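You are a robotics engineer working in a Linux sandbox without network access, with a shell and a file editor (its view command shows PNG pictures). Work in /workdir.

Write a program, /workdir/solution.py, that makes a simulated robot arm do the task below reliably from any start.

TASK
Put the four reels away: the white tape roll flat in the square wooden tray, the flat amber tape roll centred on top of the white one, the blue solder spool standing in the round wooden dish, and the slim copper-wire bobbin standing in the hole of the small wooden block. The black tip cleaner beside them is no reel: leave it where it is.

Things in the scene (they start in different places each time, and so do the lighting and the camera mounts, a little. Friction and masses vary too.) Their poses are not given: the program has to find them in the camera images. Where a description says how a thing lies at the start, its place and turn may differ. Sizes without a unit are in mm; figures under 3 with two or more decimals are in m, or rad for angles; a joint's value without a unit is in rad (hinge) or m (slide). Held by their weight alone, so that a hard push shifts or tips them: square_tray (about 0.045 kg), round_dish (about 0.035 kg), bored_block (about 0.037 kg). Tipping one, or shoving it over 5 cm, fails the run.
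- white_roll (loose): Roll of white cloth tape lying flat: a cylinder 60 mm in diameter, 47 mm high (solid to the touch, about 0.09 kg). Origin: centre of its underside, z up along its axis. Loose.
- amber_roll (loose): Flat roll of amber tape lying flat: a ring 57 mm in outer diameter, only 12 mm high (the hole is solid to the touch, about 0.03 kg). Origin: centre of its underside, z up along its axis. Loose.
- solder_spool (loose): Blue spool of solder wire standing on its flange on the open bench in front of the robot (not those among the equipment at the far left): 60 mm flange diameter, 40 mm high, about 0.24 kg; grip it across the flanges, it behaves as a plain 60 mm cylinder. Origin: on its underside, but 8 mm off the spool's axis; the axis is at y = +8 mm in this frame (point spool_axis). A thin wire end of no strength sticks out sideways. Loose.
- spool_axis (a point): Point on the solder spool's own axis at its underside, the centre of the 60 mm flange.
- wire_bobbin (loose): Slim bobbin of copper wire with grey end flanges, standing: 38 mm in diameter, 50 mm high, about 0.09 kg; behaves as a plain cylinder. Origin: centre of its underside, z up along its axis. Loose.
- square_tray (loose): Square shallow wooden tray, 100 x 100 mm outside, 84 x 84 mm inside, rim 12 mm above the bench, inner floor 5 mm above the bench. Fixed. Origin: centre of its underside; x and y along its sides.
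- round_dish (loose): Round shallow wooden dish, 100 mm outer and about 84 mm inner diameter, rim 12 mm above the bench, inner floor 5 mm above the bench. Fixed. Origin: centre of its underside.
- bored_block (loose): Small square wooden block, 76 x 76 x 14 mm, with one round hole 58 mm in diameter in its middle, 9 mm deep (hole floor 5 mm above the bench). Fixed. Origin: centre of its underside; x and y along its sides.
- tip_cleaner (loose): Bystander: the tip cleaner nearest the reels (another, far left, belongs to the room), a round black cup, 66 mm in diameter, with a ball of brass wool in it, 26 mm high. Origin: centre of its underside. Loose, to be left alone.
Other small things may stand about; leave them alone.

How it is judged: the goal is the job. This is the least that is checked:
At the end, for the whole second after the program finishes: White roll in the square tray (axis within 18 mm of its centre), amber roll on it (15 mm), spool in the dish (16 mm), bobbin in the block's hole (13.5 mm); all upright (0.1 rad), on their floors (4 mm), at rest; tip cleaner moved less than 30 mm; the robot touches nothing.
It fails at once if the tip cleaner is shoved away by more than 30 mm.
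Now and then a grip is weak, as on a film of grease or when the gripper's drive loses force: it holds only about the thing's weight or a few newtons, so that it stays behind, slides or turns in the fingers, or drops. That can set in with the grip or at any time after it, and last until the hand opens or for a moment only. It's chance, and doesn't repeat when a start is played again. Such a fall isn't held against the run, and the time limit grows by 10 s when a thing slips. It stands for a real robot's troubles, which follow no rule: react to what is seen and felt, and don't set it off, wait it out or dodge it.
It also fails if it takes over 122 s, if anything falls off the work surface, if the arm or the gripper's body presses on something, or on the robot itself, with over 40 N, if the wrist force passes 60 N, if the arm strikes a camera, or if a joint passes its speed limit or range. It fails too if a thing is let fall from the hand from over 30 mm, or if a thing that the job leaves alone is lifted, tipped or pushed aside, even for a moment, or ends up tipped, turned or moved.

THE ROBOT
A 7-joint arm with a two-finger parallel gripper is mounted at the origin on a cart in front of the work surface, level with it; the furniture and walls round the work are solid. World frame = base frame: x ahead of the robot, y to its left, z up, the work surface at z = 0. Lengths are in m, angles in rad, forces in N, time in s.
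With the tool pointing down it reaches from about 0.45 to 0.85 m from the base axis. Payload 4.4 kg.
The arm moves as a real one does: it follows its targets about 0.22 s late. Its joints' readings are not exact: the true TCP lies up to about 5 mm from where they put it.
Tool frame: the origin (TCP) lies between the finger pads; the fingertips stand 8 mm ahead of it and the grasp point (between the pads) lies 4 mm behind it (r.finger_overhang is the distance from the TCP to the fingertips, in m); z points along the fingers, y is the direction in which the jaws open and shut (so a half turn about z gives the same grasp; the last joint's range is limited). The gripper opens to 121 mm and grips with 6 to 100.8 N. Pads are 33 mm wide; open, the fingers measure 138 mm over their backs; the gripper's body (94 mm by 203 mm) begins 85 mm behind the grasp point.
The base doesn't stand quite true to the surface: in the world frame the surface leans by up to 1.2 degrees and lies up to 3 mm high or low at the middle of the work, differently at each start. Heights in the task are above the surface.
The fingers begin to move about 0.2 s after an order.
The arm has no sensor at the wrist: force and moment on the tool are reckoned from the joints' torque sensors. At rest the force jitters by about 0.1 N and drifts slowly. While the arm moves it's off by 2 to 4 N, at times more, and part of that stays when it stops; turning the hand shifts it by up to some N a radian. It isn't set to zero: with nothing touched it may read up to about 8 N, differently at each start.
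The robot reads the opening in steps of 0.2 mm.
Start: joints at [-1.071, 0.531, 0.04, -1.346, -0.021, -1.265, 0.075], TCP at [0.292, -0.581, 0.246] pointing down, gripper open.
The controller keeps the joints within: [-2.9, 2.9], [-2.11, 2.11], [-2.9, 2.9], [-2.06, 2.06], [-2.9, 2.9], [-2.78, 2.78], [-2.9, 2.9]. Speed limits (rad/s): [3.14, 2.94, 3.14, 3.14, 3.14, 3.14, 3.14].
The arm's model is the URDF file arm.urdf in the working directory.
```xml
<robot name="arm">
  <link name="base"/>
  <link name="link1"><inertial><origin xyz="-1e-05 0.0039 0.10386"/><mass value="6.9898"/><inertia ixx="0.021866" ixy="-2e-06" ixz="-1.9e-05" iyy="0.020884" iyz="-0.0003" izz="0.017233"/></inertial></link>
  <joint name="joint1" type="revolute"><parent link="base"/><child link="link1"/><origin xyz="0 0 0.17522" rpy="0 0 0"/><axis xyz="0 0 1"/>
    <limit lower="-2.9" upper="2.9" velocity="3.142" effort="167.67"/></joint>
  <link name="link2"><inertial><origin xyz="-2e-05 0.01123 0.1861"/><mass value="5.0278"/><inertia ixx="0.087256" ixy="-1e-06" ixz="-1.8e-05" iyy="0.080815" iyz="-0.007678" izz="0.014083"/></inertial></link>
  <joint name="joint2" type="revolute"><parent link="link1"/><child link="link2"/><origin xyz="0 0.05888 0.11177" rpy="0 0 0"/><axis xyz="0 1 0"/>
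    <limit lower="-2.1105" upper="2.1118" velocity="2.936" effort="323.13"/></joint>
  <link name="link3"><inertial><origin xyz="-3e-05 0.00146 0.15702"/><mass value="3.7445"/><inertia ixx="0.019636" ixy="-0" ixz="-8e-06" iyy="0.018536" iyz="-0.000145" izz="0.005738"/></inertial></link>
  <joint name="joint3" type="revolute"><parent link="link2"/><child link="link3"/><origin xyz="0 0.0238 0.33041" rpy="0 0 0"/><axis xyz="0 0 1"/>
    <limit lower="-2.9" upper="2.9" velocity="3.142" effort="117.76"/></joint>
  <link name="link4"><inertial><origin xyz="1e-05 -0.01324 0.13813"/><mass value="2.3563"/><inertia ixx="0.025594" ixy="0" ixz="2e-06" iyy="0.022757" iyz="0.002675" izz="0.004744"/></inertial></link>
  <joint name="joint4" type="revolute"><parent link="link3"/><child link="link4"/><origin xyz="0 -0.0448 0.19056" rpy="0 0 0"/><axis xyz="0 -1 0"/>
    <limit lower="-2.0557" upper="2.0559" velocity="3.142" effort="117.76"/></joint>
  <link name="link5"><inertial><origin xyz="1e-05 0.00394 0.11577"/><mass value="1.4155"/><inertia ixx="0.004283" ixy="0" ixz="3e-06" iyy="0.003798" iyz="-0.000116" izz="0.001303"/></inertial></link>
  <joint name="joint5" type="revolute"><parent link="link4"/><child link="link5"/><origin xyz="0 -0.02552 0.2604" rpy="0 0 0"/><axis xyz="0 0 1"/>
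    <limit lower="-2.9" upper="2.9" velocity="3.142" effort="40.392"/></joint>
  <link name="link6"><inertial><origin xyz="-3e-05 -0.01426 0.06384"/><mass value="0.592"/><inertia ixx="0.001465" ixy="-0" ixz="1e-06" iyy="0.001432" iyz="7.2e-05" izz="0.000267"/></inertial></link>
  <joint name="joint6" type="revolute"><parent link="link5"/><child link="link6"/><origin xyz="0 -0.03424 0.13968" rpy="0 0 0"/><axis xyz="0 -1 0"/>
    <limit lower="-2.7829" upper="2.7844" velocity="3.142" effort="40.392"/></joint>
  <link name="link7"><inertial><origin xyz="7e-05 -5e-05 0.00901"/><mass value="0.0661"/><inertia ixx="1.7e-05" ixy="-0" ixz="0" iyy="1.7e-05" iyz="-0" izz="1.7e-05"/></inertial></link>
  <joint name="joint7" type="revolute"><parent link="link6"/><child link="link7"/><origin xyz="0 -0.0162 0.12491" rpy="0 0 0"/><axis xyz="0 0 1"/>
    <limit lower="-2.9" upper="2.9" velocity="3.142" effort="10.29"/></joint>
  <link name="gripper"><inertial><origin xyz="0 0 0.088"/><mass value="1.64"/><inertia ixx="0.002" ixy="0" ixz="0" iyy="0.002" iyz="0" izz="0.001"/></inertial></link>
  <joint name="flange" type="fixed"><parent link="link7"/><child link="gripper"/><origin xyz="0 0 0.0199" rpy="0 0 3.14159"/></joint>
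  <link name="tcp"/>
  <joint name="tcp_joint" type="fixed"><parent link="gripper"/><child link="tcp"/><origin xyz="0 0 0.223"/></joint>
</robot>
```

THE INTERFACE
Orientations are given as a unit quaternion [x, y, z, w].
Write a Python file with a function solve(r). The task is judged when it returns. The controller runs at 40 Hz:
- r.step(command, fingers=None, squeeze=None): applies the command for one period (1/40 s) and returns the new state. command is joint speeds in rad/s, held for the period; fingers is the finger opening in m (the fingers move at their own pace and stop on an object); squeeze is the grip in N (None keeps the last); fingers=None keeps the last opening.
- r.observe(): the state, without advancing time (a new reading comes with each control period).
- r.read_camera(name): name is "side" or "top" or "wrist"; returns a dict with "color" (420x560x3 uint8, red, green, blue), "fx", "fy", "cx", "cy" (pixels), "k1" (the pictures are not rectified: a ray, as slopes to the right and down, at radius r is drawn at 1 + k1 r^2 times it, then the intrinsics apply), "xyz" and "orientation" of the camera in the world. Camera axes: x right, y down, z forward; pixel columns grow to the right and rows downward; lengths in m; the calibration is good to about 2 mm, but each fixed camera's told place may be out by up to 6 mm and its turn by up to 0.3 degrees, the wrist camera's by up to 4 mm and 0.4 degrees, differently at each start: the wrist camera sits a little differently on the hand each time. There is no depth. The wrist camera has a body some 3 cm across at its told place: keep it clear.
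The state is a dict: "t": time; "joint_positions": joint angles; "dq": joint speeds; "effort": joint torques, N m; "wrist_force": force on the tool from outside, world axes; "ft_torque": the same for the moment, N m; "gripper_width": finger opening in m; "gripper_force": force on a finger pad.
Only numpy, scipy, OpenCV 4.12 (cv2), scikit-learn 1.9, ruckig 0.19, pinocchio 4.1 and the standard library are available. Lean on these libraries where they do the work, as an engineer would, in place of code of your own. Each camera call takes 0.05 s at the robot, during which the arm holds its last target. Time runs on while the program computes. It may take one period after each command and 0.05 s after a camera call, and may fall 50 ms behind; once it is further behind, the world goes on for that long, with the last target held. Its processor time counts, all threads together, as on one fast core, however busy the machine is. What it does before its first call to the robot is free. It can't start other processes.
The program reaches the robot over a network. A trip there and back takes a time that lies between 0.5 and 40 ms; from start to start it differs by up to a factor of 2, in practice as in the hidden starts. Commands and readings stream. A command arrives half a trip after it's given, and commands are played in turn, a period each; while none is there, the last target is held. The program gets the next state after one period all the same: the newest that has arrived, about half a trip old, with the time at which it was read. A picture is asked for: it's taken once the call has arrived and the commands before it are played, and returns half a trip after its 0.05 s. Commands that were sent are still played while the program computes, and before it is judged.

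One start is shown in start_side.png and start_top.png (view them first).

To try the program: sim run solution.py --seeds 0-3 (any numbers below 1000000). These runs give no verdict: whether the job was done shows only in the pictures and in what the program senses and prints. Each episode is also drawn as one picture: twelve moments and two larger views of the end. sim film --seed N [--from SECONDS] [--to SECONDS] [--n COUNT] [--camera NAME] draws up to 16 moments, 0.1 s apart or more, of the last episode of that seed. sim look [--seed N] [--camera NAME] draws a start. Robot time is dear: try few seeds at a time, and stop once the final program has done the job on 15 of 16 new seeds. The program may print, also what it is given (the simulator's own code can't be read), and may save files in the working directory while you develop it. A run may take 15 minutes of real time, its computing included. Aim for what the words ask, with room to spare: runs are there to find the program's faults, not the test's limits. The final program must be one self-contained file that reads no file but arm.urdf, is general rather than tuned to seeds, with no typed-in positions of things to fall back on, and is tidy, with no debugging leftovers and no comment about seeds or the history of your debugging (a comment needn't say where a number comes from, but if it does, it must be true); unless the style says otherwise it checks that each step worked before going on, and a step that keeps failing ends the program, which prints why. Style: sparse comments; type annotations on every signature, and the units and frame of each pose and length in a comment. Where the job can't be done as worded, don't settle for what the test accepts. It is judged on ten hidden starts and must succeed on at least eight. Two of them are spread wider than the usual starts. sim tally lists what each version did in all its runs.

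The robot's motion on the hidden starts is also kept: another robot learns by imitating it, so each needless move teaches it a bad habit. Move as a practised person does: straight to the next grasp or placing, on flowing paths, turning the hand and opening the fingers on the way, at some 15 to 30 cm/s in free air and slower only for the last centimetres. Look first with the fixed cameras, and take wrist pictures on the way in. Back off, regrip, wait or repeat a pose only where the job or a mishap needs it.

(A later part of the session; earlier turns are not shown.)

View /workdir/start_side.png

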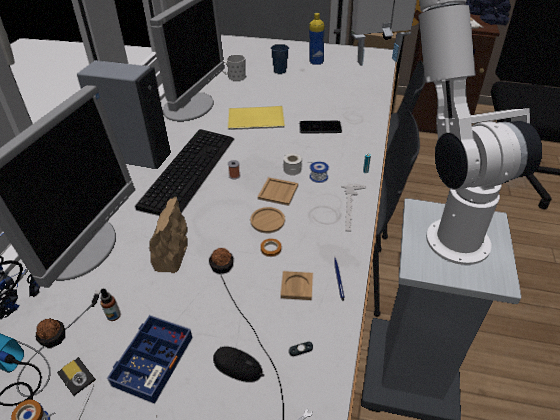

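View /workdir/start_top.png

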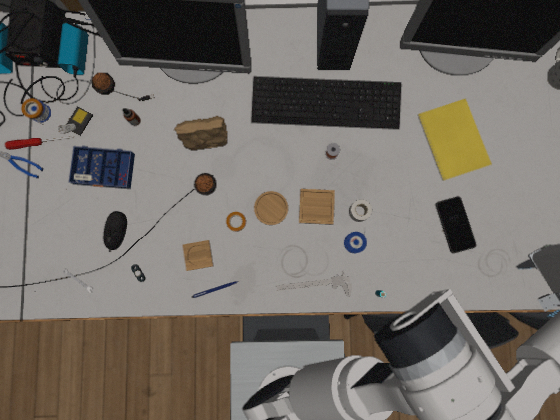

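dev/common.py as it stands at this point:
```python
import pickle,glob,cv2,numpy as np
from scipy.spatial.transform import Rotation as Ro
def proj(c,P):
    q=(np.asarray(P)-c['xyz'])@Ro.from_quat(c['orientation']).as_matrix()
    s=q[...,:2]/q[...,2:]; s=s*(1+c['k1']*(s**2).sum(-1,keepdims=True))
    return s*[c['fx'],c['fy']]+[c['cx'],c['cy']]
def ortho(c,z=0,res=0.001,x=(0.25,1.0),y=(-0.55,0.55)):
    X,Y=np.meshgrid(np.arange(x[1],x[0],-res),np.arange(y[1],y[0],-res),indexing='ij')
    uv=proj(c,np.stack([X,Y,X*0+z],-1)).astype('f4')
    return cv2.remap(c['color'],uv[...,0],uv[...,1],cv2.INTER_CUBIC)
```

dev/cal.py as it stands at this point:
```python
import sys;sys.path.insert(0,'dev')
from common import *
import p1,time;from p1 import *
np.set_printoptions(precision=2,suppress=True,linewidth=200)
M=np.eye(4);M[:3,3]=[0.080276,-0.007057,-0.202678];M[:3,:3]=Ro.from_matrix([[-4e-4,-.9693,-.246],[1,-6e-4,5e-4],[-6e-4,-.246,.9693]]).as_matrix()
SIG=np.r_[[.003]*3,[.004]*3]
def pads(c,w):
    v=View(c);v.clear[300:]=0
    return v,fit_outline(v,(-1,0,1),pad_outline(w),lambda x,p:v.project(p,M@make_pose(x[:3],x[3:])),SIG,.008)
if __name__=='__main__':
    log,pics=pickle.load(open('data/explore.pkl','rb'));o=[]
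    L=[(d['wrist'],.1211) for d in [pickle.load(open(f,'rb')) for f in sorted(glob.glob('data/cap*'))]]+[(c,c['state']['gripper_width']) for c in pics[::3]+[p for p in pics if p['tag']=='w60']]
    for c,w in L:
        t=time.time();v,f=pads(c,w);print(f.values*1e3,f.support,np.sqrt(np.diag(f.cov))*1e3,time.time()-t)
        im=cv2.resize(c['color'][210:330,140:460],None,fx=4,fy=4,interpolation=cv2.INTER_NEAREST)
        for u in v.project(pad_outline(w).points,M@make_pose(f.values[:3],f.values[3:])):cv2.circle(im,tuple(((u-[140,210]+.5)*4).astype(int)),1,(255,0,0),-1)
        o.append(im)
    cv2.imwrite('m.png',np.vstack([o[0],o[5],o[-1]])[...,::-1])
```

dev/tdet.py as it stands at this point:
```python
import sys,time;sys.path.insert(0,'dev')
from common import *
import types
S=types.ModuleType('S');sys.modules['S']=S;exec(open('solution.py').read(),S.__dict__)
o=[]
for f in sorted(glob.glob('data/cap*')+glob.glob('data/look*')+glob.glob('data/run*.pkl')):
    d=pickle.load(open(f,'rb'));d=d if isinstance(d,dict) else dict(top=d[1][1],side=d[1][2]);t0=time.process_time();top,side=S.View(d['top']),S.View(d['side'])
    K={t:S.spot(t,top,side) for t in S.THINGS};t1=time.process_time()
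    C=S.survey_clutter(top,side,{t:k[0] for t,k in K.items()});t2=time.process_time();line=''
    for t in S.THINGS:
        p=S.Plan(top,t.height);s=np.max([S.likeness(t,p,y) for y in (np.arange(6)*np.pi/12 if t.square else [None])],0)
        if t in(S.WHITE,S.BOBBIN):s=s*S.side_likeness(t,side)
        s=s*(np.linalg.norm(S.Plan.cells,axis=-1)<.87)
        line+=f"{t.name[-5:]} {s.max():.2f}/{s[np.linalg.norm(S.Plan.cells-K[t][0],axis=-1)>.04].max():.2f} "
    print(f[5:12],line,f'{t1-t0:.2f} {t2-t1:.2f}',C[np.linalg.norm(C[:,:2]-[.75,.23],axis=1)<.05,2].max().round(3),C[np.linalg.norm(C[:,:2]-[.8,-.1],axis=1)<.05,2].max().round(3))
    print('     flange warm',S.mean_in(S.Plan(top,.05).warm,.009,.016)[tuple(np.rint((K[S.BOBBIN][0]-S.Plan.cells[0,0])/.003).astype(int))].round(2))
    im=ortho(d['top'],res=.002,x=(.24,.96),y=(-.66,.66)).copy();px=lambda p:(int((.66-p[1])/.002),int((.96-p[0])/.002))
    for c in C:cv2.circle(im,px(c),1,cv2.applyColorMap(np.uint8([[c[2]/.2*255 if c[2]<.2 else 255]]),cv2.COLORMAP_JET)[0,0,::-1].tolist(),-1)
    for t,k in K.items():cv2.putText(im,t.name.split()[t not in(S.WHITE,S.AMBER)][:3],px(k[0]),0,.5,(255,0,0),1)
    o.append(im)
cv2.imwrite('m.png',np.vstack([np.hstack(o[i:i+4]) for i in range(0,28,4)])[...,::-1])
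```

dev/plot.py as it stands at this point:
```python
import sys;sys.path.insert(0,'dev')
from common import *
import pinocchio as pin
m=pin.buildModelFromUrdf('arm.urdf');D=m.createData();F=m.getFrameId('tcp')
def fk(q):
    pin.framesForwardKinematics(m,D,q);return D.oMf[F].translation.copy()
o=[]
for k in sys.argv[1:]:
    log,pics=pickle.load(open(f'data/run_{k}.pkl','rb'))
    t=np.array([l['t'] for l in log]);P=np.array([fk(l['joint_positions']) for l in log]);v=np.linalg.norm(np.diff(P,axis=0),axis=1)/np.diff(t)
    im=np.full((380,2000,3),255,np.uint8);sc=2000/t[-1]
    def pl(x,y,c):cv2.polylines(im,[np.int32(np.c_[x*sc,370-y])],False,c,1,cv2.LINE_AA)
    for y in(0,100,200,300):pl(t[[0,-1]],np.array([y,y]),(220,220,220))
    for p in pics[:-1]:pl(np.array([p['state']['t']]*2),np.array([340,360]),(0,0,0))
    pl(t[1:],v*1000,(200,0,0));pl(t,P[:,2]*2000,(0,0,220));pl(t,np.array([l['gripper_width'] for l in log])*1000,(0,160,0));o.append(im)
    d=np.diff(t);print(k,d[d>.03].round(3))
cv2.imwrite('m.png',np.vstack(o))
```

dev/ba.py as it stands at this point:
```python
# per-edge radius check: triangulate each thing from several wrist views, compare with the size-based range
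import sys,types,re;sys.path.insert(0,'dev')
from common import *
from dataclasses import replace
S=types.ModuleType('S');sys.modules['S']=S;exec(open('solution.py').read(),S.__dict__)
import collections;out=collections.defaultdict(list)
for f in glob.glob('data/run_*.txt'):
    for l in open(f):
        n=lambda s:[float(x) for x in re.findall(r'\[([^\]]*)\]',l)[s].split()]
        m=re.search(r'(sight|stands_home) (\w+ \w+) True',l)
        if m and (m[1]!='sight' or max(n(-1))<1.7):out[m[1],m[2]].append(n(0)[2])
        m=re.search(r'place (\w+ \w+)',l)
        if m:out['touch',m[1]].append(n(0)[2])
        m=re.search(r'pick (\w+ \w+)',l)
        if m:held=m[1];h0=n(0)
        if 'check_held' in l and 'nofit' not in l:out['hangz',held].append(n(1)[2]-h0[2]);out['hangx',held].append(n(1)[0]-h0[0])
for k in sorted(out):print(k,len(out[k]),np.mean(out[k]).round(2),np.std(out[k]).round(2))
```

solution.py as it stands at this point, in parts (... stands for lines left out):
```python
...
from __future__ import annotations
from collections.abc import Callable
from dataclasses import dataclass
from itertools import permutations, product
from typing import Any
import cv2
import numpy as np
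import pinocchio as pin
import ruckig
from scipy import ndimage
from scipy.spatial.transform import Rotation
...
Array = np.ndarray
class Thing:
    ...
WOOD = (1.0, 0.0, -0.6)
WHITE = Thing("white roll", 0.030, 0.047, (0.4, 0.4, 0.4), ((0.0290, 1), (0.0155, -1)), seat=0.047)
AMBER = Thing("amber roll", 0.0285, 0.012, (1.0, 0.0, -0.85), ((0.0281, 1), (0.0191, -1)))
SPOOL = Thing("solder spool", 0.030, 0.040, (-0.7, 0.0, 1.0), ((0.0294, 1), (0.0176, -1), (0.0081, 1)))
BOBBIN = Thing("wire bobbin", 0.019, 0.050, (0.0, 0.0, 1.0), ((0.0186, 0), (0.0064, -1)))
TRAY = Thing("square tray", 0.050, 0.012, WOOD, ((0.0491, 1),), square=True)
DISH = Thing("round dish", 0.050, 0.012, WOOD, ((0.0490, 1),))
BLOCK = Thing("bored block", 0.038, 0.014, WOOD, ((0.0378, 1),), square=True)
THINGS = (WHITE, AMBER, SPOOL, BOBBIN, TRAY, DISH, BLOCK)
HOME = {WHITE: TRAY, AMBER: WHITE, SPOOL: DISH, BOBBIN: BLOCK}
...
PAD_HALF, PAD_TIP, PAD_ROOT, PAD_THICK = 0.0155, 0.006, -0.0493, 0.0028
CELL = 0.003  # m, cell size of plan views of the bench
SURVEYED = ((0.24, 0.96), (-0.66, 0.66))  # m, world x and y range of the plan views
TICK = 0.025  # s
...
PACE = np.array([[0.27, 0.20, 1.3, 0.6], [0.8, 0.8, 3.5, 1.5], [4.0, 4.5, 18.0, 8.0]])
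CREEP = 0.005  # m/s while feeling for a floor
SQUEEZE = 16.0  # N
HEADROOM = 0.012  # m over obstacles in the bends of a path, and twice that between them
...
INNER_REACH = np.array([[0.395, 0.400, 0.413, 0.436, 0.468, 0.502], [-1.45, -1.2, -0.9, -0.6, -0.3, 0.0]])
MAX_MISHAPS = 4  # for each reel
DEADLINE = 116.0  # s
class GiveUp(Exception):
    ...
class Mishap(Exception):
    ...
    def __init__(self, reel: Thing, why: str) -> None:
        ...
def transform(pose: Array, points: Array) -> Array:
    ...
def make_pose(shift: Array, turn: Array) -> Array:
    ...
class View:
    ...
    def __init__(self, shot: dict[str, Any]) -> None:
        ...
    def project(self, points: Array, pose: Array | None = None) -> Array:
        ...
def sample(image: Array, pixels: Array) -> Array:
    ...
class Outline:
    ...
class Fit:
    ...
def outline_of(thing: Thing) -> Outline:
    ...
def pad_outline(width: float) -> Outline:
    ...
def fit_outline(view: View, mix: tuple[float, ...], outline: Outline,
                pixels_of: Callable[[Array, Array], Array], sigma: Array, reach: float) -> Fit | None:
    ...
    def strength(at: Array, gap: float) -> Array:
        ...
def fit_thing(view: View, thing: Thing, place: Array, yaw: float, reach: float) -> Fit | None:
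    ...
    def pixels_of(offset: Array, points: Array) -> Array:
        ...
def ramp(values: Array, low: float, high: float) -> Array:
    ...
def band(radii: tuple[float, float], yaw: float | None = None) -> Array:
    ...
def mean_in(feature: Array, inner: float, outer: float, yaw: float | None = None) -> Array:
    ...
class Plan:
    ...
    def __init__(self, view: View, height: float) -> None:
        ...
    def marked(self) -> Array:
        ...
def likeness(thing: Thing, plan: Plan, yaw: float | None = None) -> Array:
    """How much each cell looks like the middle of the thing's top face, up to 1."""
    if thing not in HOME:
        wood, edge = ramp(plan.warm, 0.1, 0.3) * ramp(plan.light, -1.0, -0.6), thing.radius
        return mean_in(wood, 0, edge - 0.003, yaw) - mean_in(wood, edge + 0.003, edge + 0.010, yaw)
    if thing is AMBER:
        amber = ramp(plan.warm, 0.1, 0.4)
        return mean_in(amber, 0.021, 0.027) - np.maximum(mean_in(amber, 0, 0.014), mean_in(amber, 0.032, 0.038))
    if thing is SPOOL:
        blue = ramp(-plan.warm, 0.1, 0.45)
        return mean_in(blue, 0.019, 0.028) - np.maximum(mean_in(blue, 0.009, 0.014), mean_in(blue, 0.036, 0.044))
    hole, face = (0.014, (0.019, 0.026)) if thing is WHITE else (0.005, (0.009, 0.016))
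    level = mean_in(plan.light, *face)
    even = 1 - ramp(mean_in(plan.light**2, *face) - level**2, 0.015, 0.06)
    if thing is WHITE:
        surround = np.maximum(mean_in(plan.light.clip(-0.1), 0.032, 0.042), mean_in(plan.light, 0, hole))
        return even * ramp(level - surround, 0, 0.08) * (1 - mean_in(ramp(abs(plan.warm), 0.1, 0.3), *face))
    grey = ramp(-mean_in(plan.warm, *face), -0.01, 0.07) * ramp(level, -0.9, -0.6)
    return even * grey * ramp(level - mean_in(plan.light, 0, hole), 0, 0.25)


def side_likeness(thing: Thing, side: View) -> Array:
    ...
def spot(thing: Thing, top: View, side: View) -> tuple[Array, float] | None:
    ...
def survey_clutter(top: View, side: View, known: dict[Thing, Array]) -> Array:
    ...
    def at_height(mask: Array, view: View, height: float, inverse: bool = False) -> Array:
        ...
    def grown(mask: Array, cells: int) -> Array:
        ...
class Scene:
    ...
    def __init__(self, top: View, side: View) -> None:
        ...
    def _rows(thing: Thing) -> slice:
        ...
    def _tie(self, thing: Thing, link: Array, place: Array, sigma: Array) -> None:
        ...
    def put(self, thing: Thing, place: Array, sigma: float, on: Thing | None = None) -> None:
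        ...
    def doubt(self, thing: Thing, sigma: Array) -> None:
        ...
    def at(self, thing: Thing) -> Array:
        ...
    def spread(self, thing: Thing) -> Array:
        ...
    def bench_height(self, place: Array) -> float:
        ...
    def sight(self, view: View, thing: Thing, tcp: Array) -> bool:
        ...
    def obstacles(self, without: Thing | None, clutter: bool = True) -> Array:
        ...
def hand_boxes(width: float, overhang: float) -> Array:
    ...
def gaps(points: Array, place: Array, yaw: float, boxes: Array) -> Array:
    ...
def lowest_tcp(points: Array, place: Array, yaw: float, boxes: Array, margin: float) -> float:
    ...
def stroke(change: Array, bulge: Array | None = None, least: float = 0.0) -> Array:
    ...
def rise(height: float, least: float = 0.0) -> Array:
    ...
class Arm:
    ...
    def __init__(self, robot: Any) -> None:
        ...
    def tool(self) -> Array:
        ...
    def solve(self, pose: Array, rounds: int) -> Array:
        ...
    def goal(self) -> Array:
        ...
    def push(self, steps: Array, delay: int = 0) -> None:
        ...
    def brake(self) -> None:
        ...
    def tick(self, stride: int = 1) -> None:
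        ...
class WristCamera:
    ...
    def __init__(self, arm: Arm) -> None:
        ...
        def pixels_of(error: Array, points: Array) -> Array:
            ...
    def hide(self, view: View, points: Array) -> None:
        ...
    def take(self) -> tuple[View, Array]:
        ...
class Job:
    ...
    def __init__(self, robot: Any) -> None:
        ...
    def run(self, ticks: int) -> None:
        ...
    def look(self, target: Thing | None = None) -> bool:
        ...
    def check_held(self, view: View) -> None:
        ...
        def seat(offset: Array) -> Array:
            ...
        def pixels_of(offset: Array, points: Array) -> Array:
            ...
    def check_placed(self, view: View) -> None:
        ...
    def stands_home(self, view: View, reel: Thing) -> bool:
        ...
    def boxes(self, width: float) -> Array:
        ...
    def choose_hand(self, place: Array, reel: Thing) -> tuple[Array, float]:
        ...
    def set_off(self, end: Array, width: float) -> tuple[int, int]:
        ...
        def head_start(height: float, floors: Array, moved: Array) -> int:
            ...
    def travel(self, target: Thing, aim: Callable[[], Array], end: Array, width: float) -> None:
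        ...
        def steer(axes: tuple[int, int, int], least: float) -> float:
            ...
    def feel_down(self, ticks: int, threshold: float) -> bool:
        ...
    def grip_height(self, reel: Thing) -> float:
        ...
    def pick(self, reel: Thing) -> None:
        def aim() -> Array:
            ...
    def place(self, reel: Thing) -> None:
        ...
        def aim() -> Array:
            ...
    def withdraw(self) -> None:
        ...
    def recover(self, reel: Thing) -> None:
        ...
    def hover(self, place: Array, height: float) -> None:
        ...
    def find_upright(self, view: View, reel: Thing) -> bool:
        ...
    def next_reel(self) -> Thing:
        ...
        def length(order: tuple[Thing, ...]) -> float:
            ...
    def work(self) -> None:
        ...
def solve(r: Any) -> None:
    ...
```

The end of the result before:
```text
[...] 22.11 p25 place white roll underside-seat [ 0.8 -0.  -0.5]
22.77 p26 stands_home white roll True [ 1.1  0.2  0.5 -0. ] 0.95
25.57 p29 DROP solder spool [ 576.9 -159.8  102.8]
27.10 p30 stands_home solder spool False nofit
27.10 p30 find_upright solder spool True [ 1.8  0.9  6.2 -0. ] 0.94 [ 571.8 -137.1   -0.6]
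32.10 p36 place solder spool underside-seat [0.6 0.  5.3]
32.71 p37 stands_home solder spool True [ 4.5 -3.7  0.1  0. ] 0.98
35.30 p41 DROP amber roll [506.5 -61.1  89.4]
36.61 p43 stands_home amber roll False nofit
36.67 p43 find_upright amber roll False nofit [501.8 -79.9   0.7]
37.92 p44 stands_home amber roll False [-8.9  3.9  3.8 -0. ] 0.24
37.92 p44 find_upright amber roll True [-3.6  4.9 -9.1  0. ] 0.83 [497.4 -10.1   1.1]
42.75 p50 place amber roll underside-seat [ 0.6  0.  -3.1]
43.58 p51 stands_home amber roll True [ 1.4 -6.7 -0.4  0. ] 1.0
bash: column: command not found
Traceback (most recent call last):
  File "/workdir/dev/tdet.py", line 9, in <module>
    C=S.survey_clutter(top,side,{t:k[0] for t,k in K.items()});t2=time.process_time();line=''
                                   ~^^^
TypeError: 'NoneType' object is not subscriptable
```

```bash
cd /workdir; python3 - <<'E'
import sys,types;sys.path.insert(0,'dev')
from common import *
src=open('solution.py').read()
S=types.ModuleType('S');sys.modules['S']=S;exec(src.replace("ramp(-mean_in(plan.warm, *face), -0.01, 0.07)","ramp(-mean_in(plan.warm, *face), -0.15, 0)"),S.__dict__)
for f in sorted(glob.glob('data/look*')+glob.glob('data/run*.pkl')+glob.glob('old/run*.pkl')):
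    d=pickle.load(open(f,'rb'));d=d if isinstance(d,dict) else dict(top=d[1][1],side=d[1][2])
    top,side=S.View(d['top']),S.View(d['side']);p=S.Plan(top,.05);a=S.likeness(S.BOBBIN,p);b=S.side_likeness(S.BOBBIN,side);s=a*b*(np.linalg.norm(S.Plan.cells,axis=-1)<.87)
    w=S.mean_in(p.warm,.009,.016);l=S.mean_in(p.light,.009,.016);h=S.mean_in(p.light,0,.005);v=S.mean_in(p.light**2,.009,.016)-l*l
    for k in range(2):
        i=np.unravel_index(s.argmax(),s.shape);q=S.Plan.cells[i];fit=S.fit_thing(top,S.BOBBIN,np.r_[q,0],0,.003);f2=S.fit_thing(side,S.BOBBIN,np.r_[q,0],0,.015)
        print(q.round(2),'top %.2f side %.2f warm %.2f light %.2f hub %.2f var %.3f sup %.2f %.2f'%(a[i],b[i],w[i],l[i],l[i]-h[i],v[i],fit.support if fit else 0,f2.support if f2 else 0),end=' | ');s[np.linalg.norm(S.Plan.cells-q,axis=-1)<.04]=0
    print()
o=[]
for k,ids in(('34089',(12,13,14,20,21,22)),('37660',(21,22,40)),('88280',(30,33,34,35,36,37,43,44,50,51,49))):
    log,pics=pickle.load(open(f'data/run_{k}.pkl','rb'))
    for i in ids:
        im=pics[i]['color'][:320].copy();cv2.putText(im,f'{k} {i}',(5,20),0,.7,(255,0,0),2);o.append(im)
cv2.imwrite('m.png',np.vstack([np.hstack(o[i:i+4]) for i in range(0,20,4)])[...,::-1])
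E
grep -E "p(8|9|1[0-5]) " data/run_34089.txt;grep -E "p(3[0-7]|4[4-9]|5.) " data/run_88280.txt
```

View /workdir/m.png

```text
[ 0.58 -0.1 ] top 1.00 side 0.61 warm -0.04 light -0.34 hub 0.40 var 0.013 sup 0.89 0.93 | [0.5  0.35] top 0.98 side 0.29 warm 0.00 light -0.04 hub 0.25 var 0.013 sup 0.42 0.33 | 
[ 0.45 -0.05] top 1.00 side 0.95 warm -0.10 light -0.56 hub 0.66 var 0.004 sup 0.89 0.96 | [0.39 0.48] top 1.00 side 0.30 warm -0.01 light -0.05 hub 0.27 var 0.014 sup 0.24 0.00 | 
[0.48 0.13] top 1.00 side 1.00 warm -0.13 light -0.34 hub 0.57 var 0.002 sup 0.85 0.96 | [0.55 0.3 ] top 0.63 side 0.59 warm 0.00 light -0.06 hub 0.18 var 0.018 sup 0.46 0.28 | 
[ 0.44 -0.28] top 1.00 side 1.00 warm -0.09 light -0.28 hub 0.36 var 0.004 sup 0.92 0.97 | [0.54 0.32] top 1.00 side 0.45 warm 0.00 light -0.05 hub 0.29 var 0.013 sup 0.38 0.33 | 
[0.53 0.02] top 1.00 side 1.00 warm -0.07 light -0.44 hub 0.58 var 0.004 sup 0.83 0.97 | [0.59 0.26] top 0.97 side 0.30 warm 0.00 light -0.06 hub 0.25 var 0.013 sup 0.44 0.44 | 
[ 0.51 -0.08] top 1.00 side 1.00 warm -0.02 light -0.09 hub 0.26 var 0.014 sup 0.29 0.94 | [0.42 0.44] top 0.95 side 0.29 warm 0.00 light -0.05 hub 0.30 var 0.017 sup 0.00 0.22 | 
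[ 0.62 -0.2 ] top 1.00 side 1.00 warm -0.08 light -0.32 hub 0.45 var 0.011 sup 0.92 0.93 | [0.35 0.62] top 1.00 side 0.30 warm -0.00 light -0.08 hub 0.27 var 0.014 sup 0.54 0.00 | 
[0.47 0.14] top 1.00 side 0.98 warm -0.00 light -0.32 hub 0.33 var 0.005 sup 0.81 0.97 | [0.5  0.36] top 1.00 side 0.29 warm -0.00 light -0.04 hub 0.29 var 0.011 sup 0.39 0.28 | 
[0.5  0.17] top 1.00 side 1.00 warm -0.05 light -0.41 hub 0.53 var 0.009 sup 0.90 0.97 | [ 0.53 -0.04] top 1.00 side 0.30 warm -0.00 light -0.10 hub 0.76 var 0.013 sup 0.90 0.94 | 
[0.59 0.1 ] top 1.00 side 0.88 warm -0.04 light -0.40 hub 0.39 var 0.004 sup 0.90 0.97 | [0.46 0.12] top 0.98 side 0.29 warm -0.01 light -0.14 hub 0.49 var 0.016 sup 0.92 0.85 | 
[0.35 0.27] top 1.00 side 0.99 warm -0.02 light -0.57 hub 0.53 var 0.013 sup 0.85 0.97 | [0.37 0.53] top 1.00 side 0.29 warm -0.00 light -0.09 hub 0.27 var 0.010 sup 0.33 0.26 | 
[0.35 0.35] top 1.00 side 1.00 warm -0.06 light -0.29 hub 0.38 var 0.005 sup 0.94 0.97 | [0.42 0.44] top 0.95 side 0.29 warm 0.00 light -0.06 hub 0.25 var 0.017 sup 0.28 0.26 | 
[ 0.35 -0.36] top 1.00 side 0.69 warm -0.06 light -0.29 hub 0.52 var 0.009 sup 0.94 0.94 | [0.35 0.58] top 1.00 side 0.30 warm -0.01 light -0.06 hub 0.28 var 0.006 sup 0.44 0.21 | 
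[ 0.59 -0.27] top 1.00 side 1.00 warm -0.01 light -0.52 hub 0.71 var 0.003 sup 0.94 0.94 | [0.35 0.61] top 1.00 side 0.30 warm -0.00 light -0.07 hub 0.29 var 0.015 sup 0.62 0.00 | 
[ 0.46 -0.35] top 1.00 side 1.00 warm -0.14 light -0.14 hub 0.52 var 0.012 sup 0.78 0.83 | [0.52 0.06] top 1.00 side 0.30 warm -0.01 light -0.14 hub 0.49 var 0.013 sup 0.90 0.97 | 
[ 0.48 -0.19] top 1.00 side 0.97 warm -0.03 light -0.34 hub 0.45 var 0.002 sup 0.93 0.97 | [0.46 0.39] top 1.00 side 0.30 warm -0.01 light -0.05 hub 0.26 var 0.015 sup 0.33 0.33 | 
[ 0.56 -0.22] top 1.00 side 1.00 warm -0.10 light -0.23 hub 0.42 var 0.008 sup 0.92 0.93 | [0.6  0.24] top 0.85 side 0.55 warm 0.00 light -0.07 hub 0.24 var 0.020 sup 0.54 0.28 | 
[ 0.53 -0.04] top 1.00 side 1.00 warm -0.09 light -0.35 hub 0.60 var 0.008 sup 0.83 0.94 | [0.53 0.33] top 1.00 side 0.29 warm -0.01 light -0.04 hub 0.26 var 0.007 sup 0.35 0.33 | 
[ 0.66 -0.08] top 1.00 side 1.00 warm -0.14 light -0.28 hub 0.48 var 0.010 sup 0.96 0.94 | [0.6  0.24] top 0.88 side 0.36 warm -0.00 light -0.06 hub 0.29 var 0.020 sup 0.39 0.33 | 
[ 0.41 -0.21] top 1.00 side 0.76 warm -0.03 light -0.41 hub 0.65 var 0.007 sup 0.92 0.94 | [0.35 0.61] top 1.00 side 0.29 warm -0.00 light -0.07 hub 0.31 var 0.012 sup 0.58 0.00 | 
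[ 0.42 -0.1 ] top 1.00 side 1.00 warm -0.07 light -0.42 hub 0.48 var 0.010 sup 0.86 0.96 | [0.59 0.25] top 0.91 side 0.56 warm -0.02 light -0.09 hub 0.26 var 0.019 sup 0.47 0.33 | 
[ 0.45 -0.08] top 1.00 side 1.00 warm -0.01 light -0.21 hub 0.32 var 0.015 sup 0.82 0.93 | [0.6  0.24] top 0.61 side 0.62 warm 0.00 light -0.06 hub 0.16 var 0.016 sup 0.54 0.33 | 
[ 0.69 -0.08] top 1.00 side 0.98 warm -0.15 light -0.27 hub 0.59 var 0.009 sup 0.97 0.89 | [0.38 0.5 ] top 0.98 side 0.30 warm 0.00 light -0.05 hub 0.27 var 0.008 sup 0.40 0.00 | 
[0.68 0.12] top 1.00 side 0.57 warm -0.19 light -0.46 hub 0.83 var 0.001 sup 0.94 0.94 | [0.35 0.61] top 1.00 side 0.30 warm -0.01 light -0.08 hub 0.27 var 0.014 sup 0.53 0.00 | 
[0.47 0.14] top 1.00 side 1.00 warm -0.12 light -0.35 hub 0.48 var 0.011 sup 0.86 0.97 | [0.55 0.3 ] top 0.92 side 0.68 warm 0.01 light -0.06 hub 0.25 var 0.016 sup 0.42 0.49 | 
[ 0.45 -0.05] top 1.00 side 0.96 warm -0.12 light -0.54 hub 0.75 var 0.006 sup 0.90 0.94 | [ 0.56 -0.17] top 1.00 side 0.30 warm -0.01 light -0.11 hub 0.85 var 0.012 sup 0.90 0.97 | 
[ 0.57 -0.09] top 1.00 side 0.59 warm -0.03 light -0.36 hub 0.40 var 0.007 sup 0.86 0.93 | [0.6  0.24] top 0.74 side 0.40 warm 0.00 light -0.06 hub 0.19 var 0.012 sup 0.44 0.38 | 
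[ 0.44 -0.28] top 1.00 side 1.00 warm -0.09 light -0.27 hub 0.33 var 0.009 sup 0.96 0.97 | [0.54 0.32] top 0.98 side 0.77 warm 0.00 light -0.05 hub 0.27 var 0.013 sup 0.53 0.44 | 
[ 0.55 -0.2 ] top 1.00 side 1.00 warm -0.04 light -0.25 hub 0.37 var 0.014 sup 0.99 0.89 | [0.6  0.22] top 0.75 side 0.67 warm 0.00 light -0.07 hub 0.21 var 0.020 sup 0.56 0.35 | 
[0.54 0.08] top 1.00 side 1.00 warm -0.02 light -0.19 hub 0.53 var 0.007 sup 0.93 0.93 | [0.4  0.45] top 0.99 side 0.36 warm 0.00 light -0.05 hub 0.30 var 0.013 sup 0.24 0.33 | 
[0.54 0.15] top 1.00 side 1.00 warm -0.06 light -0.43 hub 0.46 var 0.010 sup 0.90 0.94 | [0.62 0.22] top 0.83 side 0.32 warm 0.00 light -0.06 hub 0.21 var 0.010 sup 0.43 0.00 | 
[ 0.52 -0.32] top 1.00 side 1.00 warm -0.05 light -0.56 hub 0.58 var 0.015 sup 0.94 0.96 | [0.6  0.24] top 0.77 side 0.52 warm -0.00 light -0.06 hub 0.21 var 0.019 sup 0.36 0.00 | 
[ 0.7  -0.11] top 1.00 side 0.90 warm -0.10 light -0.32 hub 0.73 var 0.003 sup 0.96 0.93 | [ 0.44 -0.08] top 0.95 side 0.30 warm -0.02 light -0.15 hub 0.79 var 0.017 sup 0.88 0.97 | 
[ 0.51 -0.19] top 1.00 side 1.00 warm -0.08 light -0.47 hub 0.67 var 0.010 sup 0.89 0.96 | [0.59 0.24] top 0.89 side 0.86 warm -0.00 light -0.07 hub 0.24 var 0.019 sup 0.46 0.21 | 
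6.56 p8   sight white roll True [-0. -0. -1.  0.] 0.84 [ 519.1 -233.8    3.6] [1.5 1.4 2.1]
6.56 p8   sight amber roll True [-0.1 -0.2 -0.2  0. ] 1.0 [ 501.  -163.4    3.5] [1.4 1.4 1.4]
6.56 p8   sight bored block True [-0.6  0.2  0.9 -0.9] 1.0 [ 614.5 -327.4    5.1] [1.  1.  1.3]
6.56 p8   sight square tray True [-0.3 -2.3 -0.6 -2.3] 0.98 [563.7  24.8   1.9] [2.4 2.7 2.3]
6.72 p9   sight white roll True [-0.  -0.  -0.3  0. ] 0.85 [ 519.1 -233.8    3.5] [1.1 1.1 1.7]
6.72 p9   sight amber roll True [-0.2  0.  -0.5  0. ] 1.0 [ 500.9 -163.5    3.4] [1.1 1.  1.2]
6.72 p9   sight bored block True [-0.5  0.2  0.8  0.9] 1.0 [ 614.4 -327.4    5.2] [1.  1.  1.2]
6.72 p9   sight square tray True [-0.1 -0.9  0.   1.3] 0.95 [563.6  24.5   1.8] [1.9 2.1 1.9]
7.11 p10   sight white roll True [ 0.1 -0.1 -0.  -0. ] 0.85 [ 519.1 -233.9    3.4] [0.9 0.8 1.4]
7.11 p10   sight amber roll True [ 0.   0.1 -0.3  0. ] 1.0 [ 501.  -163.4    3.4] [0.9 0.9 1. ]
7.11 p10   sight bored block True [-0.2  0.2  0.5 -0.3] 1.0 [ 614.4 -327.4    5.3] [0.9 0.9 1.1]
7.11 p10   sight square tray True [ 0.1 -0.4 -0.1  2. ] 1.0 [563.6  24.4   1.8] [1.6 1.9 1.8]
7.51 p10 feel_down False [ 519.4 -233.3   37.9]
7.81 p10 feel_down False [ 519.9 -234.    29.6]
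7.98 p10 pick white roll [-0.9  0.  26. ] 0.05824000000000001 16.0
7.98 p10 choose_hand white roll [ 564.5   24.1   35.  -100.4 -110.5] 0.08399999999999999
8.60 p11 check_held [-5.100e+00  1.000e-01  2.700e+00 -1.056e+02] 0.68 [-6.   0.1 28.7] -0.106
8.60 p11   sight bored block True [ 0.1  0.1  0.3 -0.3] 1.0 [ 614.4 -327.4    5.3] [0.8 0.8 1. ]
9.34 p12 check_held [ -1.   -0.    0.  -21.7] 0.67 [-7.   0.  28.7] -0.127
9.34 p12   sight square tray True [-0.  -0.6 -0.6 -3.6] 0.96 [563.6  24.2   1.6] [1.2 1.4 1.5]
9.34 p12   sight amber roll True [-0.  -0.1  0.2  0. ] 0.95 [ 501.  -163.5    3.4] [0.8 0.8 0.9]
9.63 p13 check_held [-0.6  0.1 -0.2  0.1] 0.85 [-7.5  0.1 28.4] -0.127
9.63 p13   sight square tray True [-0.2 -0.2 -0.8 -0.2] 0.93 [563.6  24.    1.4] [0.9 0.9 1.2]
9.63 p13   sight amber roll True [0.3 0.5 1.3 0. ] 0.98 [ 501.  -163.5    3.4] [0.8 0.7 0.9]
9.63 p13   sight round dish True [ 1.1 -3.5 -0.   0. ] 1.0 [6.366e+02 1.493e+02 2.000e-01] [2.1 2.3 1.9]
11.26 p13 feel_down False [571.5  23.2  34.8]
11.53 p13 place white roll underside-seat [ 0.5 -0.2 -0.2]
11.53 p13 choose_hand wire bobbin [ 470.9  133.4   25.2  554.1 -110.7] 0.062
12.20 p14 stands_home white roll False [ 8.1  0.1  0.8 -0. ] 0.99
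13.13 p15 stands_home white roll True [ 7.8  0.3  1.3 -0. ] 0.99
13.13 p15 choose_hand wire bobbin [ 470.9  133.4   25.2  625.4 -110.7] 0.062
2.76 p5   sight wire bobbin True [-0.3  0.4 -0.2  0. ] 0.97 [ 436.4 -282.9    0.8] [1.3 1.3 1.9]
2.76 p5   sight square tray True [ -5.7  -2.1  -0.6 -17.4] 0.94 [ 4.995e+02 -8.620e+01  1.000e-01] [2.6 3.2 2.4]
2.76 p5   sight solder spool True [-3.  -3.6 -3.8  0. ] 0.93 [ 655.5 -253.1   -1.4] [2.7 2.6 2.5]
27.10 p30 stands_home solder spool False nofit
27.10 p30 find_upright solder spool True [ 1.8  0.9  6.2 -0. ] 0.94 [ 571.8 -137.1   -0.6]
27.15 p30 choose_hand solder spool [ 571.8 -137.1   24.4 -502.4 -813.3] 0.08399999999999999
27.36 p31   sight solder spool True [ 0.  -0.   6.7 -0. ] 0.9 [ 571.6 -137.1    3.3] [1.4 1.4 2.1]
27.36 p31   sight white roll True [-0.  -0.1 -4.6  0. ] 0.92 [499.1 -86.3   5. ] [0.7 0.7 1. ]
27.36 p31   sight amber roll True [ 1.  -0.4  0.9 -0. ] 1.0 [537.3  44.5   1.1] [0.7 0.7 0.7]
27.52 p32   sight solder spool True [ 0.3 -0.   2.6 -0. ] 0.91 [ 571.7 -137.1    4.3] [1.1 1.  1.6]
27.52 p32   sight white roll True [ 0.1 -0.1 -3.8  0. ] 0.84 [499.2 -86.4   4.7] [0.7 0.6 1. ]
27.52 p32   sight amber roll True [ 0.9 -0.3  0.7  0. ] 0.98 [537.4  44.5   1.1] [0.7 0.7 0.7]
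27.90 p33   sight solder spool True [ 1.1 -0.3  4.1 -0. ] 0.86 [ 572.  -137.2    5.5] [0.9 0.8 1.4]
28.30 p33 feel_down False [ 572.1 -136.9   39.5]
28.60 p33 feel_down False [ 572.8 -137.1   32. ]
28.75 p33 pick solder spool [-0.9  0.  26.2] 0.060160000000000005 15.8
28.75 p33 choose_hand solder spool [ 419.8   33.4   35.  -240.6 -813.3] 0.08399999999999999
29.49 p34 check_held [ -10.3   -1.     0.6 -263.4] 0.97 [-11.1  -1.   26.8] -0.263
30.11 p35 check_held [ 0.5 -0.  -1.5  0. ] 0.98 [-10.6  -1.1  25.3] -0.263
30.11 p35   sight white roll True [ 0.7 -0.   2.2 -0. ] 0.9 [499.3 -86.4   5. ] [0.6 0.6 0.9]
30.11 p35   sight amber roll True [-0.1 -0.2 -0.1  0. ] 1.0 [537.4  44.4   1.1] [0.6 0.6 0.7]
30.50 p36 check_held [ 0.1 -0.  -0.1 -0. ] 0.98 [-10.5  -1.1  25.2] -0.263
30.50 p36   sight round dish True [-0.8  0.4 -3.3  0. ] 1.0 [419.   33.8   2.3] [0.8 0.8 0.8]
30.50 p36   sight amber roll True [-0.8 -0.2 -0.8  0. ] 1.0 [537.3  44.4   1.1] [0.6 0.6 0.7]
30.50 p36   sight white roll True [-0.9  0.2  0.6 -0. ] 0.99 [499.2 -86.4   5. ] [0.6 0.6 0.9]
31.85 p36 feel_down True [429.6  30.4  38.3]
32.10 p36 place solder spool underside-seat [0.6 0.  5.3]
32.10 p36 choose_hand amber roll [ 537.3   44.4   12.1 -371.5 -813.3] 0.081
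32.71 p37 stands_home solder spool True [ 4.5 -3.7  0.1  0. ] 0.98
32.71 p37   sight amber roll True [-0.7 -0.1 -1.   0. ] 1.0 [537.2  44.4   1. ] [0.6 0.6 0.6]
32.71 p37   sight white roll True [-0.9  0.5  0.3 -0. ] 0.97 [499.1 -86.3   5. ] [0.6 0.5 0.8]
37.92 p44 stands_home amber roll False [-8.9  3.9  3.8 -0. ] 0.24
37.92 p44 find_upright amber roll True [-3.6  4.9 -9.1  0. ] 0.83 [497.4 -10.1   1.1]
37.98 p44 choose_hand amber roll [ 497.4  -10.1   12.1 -240.6 -813.3] 0.081
38.23 p45   sight amber roll True [ 0.2 -0.4 -7.6  0. ] 0.85 [497.7 -10.7  -1.6] [2.1 2.1 2.6]
38.23 p45   sight white roll True [ 0.3 -0.9  3.2 -0. ] 0.89 [499.2 -86.3   5.2] [0.5 0.4 0.7]
38.39 p46   sight amber roll True [-0.3  0.1 -5.9  0. ] 0.85 [497.7 -10.8  -3.2] [1.7 1.7 2.2]
38.39 p46   sight white roll True [ 0.2 -0.8  3.1 -0. ] 0.9 [499.2 -86.3   5.3] [0.5 0.4 0.7]
38.80 p47   sight amber roll True [ 0.3 -2.9  0.2 -0. ] 0.78 [497.8 -11.9  -3.1] [1.3 1.3 1.9]
38.80 p47   sight white roll True [ 0.1 -0.1  1.4 -0. ] 0.94 [499.2 -86.3   5.4] [0.4 0.4 0.6]
39.25 p47 feel_down False [497.6  -9.7  26.5]
39.55 p47 feel_down False [498.9 -10.9  14.9]
39.73 p47 pick amber roll [-1.1  0.  17.5] 0.056 16.0
39.73 p47 choose_hand amber roll [ 500.3  -86.6   71.  -502.4 -813.3] 0.081
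40.42 p48 check_held [  0.3  -1.5   1.4 -41.1] 0.55 [-1.1  0.  17.5] 0.0
40.42 p48   sight white roll True [-1.5  2.6  0.  -0. ] 0.94 [499.1 -86.1   5.3] [0.4 0.4 0.6]
40.58 p49 check_held [  0.5  -1.5   0.3 -43.2] 0.6 [-0.6 -1.5 17.8] -0.043
40.58 p49   sight white roll True [-1.3  2.5  0.7 -0. ] 0.96 [499.  -86.    5.3] [0.4 0.4 0.6]
40.88 p50 check_held [ 0.3  0.  -0.5 13.2] 0.59 [-0.6 -1.5 17.8] -0.043
40.88 p50   sight white roll True [-0.7  1.9  1.9 -0. ] 0.81 [498.9 -85.8   5.4] [0.4 0.4 0.6]
42.48 p50 feel_down False [499.3 -87.4  67.3]
42.75 p50 place amber roll underside-seat [ 0.6  0.  -3.1]
43.58 p51 stands_home amber roll True [ 1.4 -6.7 -0.4  0. ] 1.0
```

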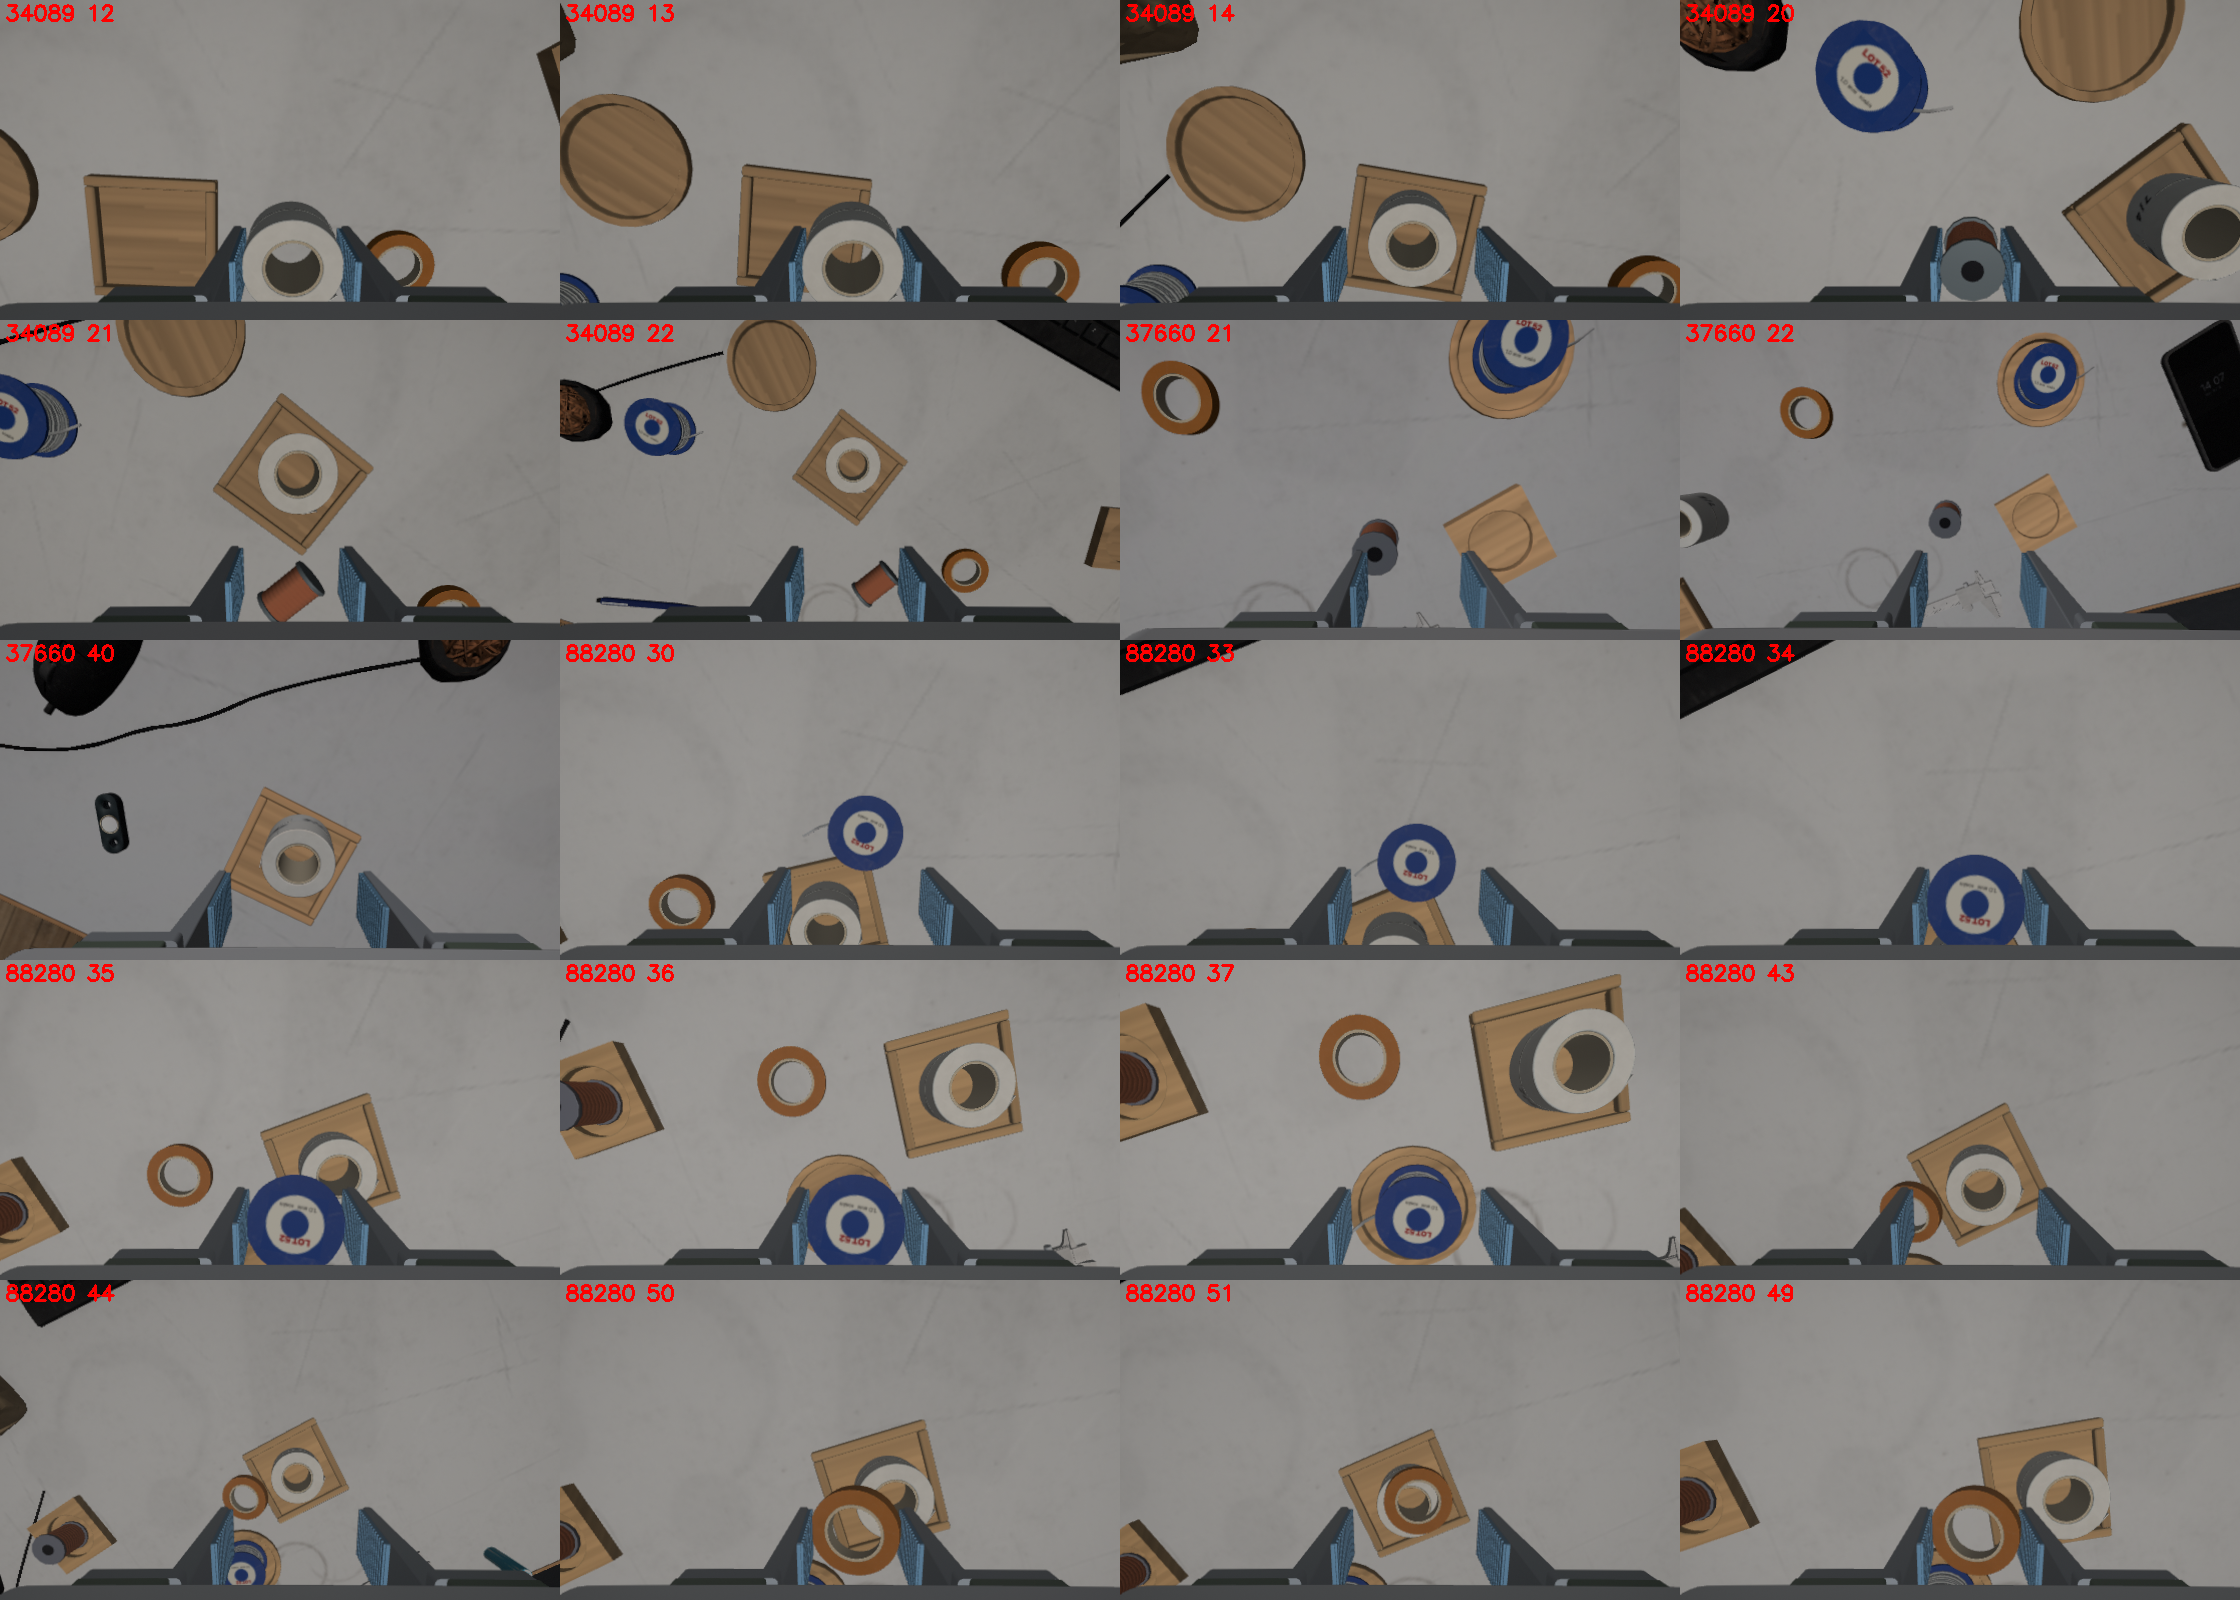

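```bash
cd /workdir; cat > dev/white.py <<'E'
import sys,types,re;sys.path.insert(0,'dev')
from common import *
from dataclasses import replace
np.set_printoptions(precision=2,suppress=True,linewidth=200)
S=types.ModuleType('S');sys.modules['S']=S;exec(open('solution.py').read(),S.__dict__)
import cal
cases=[]
for f in glob.glob('data/run_*.txt')+glob.glob('old/run_*.txt'):
    log,pics=pickle.load(open(f[:-3]+'pkl','rb'));_,m=cal.pads(pics[0],.1211);E=S.make_pose(m.values[:3],m.values[3:]);held=None
    for l in open(f):
        n=lambda s:np.array([float(x) for x in re.findall(r'\[([^\]]*)\]',l)[s].split()])/1e3
        k=int(l.split()[1][1:]);mm=re.search(r'pick (\w+ \w+)',l)
        if mm:held=mm[1];h0=n(0)
        kind='held' if 'check_held' in l and held=='white roll' else 'free' if 'sight white roll True' in l else None
        if kind:
            c=pics[k];v=S.View(c);v.pose=v.pose@E;w=c['state']['gripper_width'];v.clear[290:]=0
            for s in(-1,1):
                pts=np.array([[x,s*y,z] for x in(-.018,.018) for y in(w/2-.001,w/2+.011) for z in(.009,-.08)])
                cv2.fillConvexPoly(v.clear,cv2.convexHull(v.project(pts,cal.M@E).astype('i4')),0)
            if kind=='held':cases.append((kind,v,S.transform(v.pose@np.linalg.inv(cal.M@E),h0)))
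            elif w>.07 and n(-1).max()<.0016:cases.append((kind,v,n(-2)))
for mix in((.4,.4,.4),(-.5,0,1.6),(-1.2,0,2.3)):
  for e in(((.029,1),(.0155,-1)),((.029,1),(.0179,-1)),((.029,1),)):
    th=replace(S.WHITE,mix=mix,edges=e)
    for kind in('held','free'):
        R=[S.fit_thing(v,th,p,0,.006) for k,v,p in cases if k==kind];ok=[f for f in R if f]
        V=np.array([f.values[:3] for f in ok])*1e3;s=np.array([f.support for f in ok])
        print(mix,len(e),e[-1][0],kind,len(ok),len(R),'sup',s.min().round(2),s.mean().round(2),'lat',np.hypot(V[:,0],V[:,1]).mean().round(2),'z',V[:,2].mean().round(2),V[:,2].std().round(2))
# force excursions during the fast part of descents
E
OPENBLAS_NUM_THREADS=1 python3 dev/white.py
```

```text
(0.4, 0.4, 0.4) 2 0.0155 held 36 37 sup 0.72 0.85 lat 0.83 z -0.7 1.46
(0.4, 0.4, 0.4) 2 0.0155 free 39 39 sup 0.71 0.91 lat 0.63 z -0.28 1.49
(0.4, 0.4, 0.4) 2 0.0179 held 36 37 sup 0.72 0.97 lat 1.06 z -0.34 1.66
(0.4, 0.4, 0.4) 2 0.0179 free 39 39 sup 0.58 0.8 lat 1.41 z -2.85 2.89
(0.4, 0.4, 0.4) 1 0.029 held 36 37 sup 0.88 0.97 lat 0.88 z 0.07 3.38
(0.4, 0.4, 0.4) 1 0.029 free 39 39 sup 0.68 0.96 lat 0.75 z -0.7 1.5
(-0.5, 0, 1.6) 2 0.0155 held 36 37 sup 0.49 0.82 lat 0.83 z -0.74 1.61
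(-0.5, 0, 1.6) 2 0.0155 free 39 39 sup 0.63 0.88 lat 0.92 z 1.03 2.5
(-0.5, 0, 1.6) 2 0.0179 held 36 37 sup 0.85 0.98 lat 0.77 z -0.55 1.64
(-0.5, 0, 1.6) 2 0.0179 free 39 39 sup 0.69 0.94 lat 1.01 z -1.4 1.71
(-0.5, 0, 1.6) 1 0.029 held 36 37 sup 0.83 0.97 lat 0.89 z 0.12 3.57
(-0.5, 0, 1.6) 1 0.029 free 39 39 sup 0.62 0.93 lat 0.77 z -0.16 2.02
(-1.2, 0, 2.3) 2 0.0155 held 36 37 sup 0.49 0.78 lat 1.18 z -0.27 2.03
(-1.2, 0, 2.3) 2 0.0155 free 39 39 sup 0.54 0.84 lat 1.45 z 2.74 3.89
(-1.2, 0, 2.3) 2 0.0179 held 36 37 sup 0.83 0.97 lat 0.71 z -1.05 1.67
(-1.2, 0, 2.3) 2 0.0179 free 39 39 sup 0.77 0.93 lat 1.07 z -1.49 1.78
(-1.2, 0, 2.3) 1 0.029 held 36 37 sup 0.83 0.96 lat 0.95 z 0.32 3.71
(-1.2, 0, 2.3) 1 0.029 free 39 39 sup 0.59 0.89 lat 0.8 z -0.02 2.36
```

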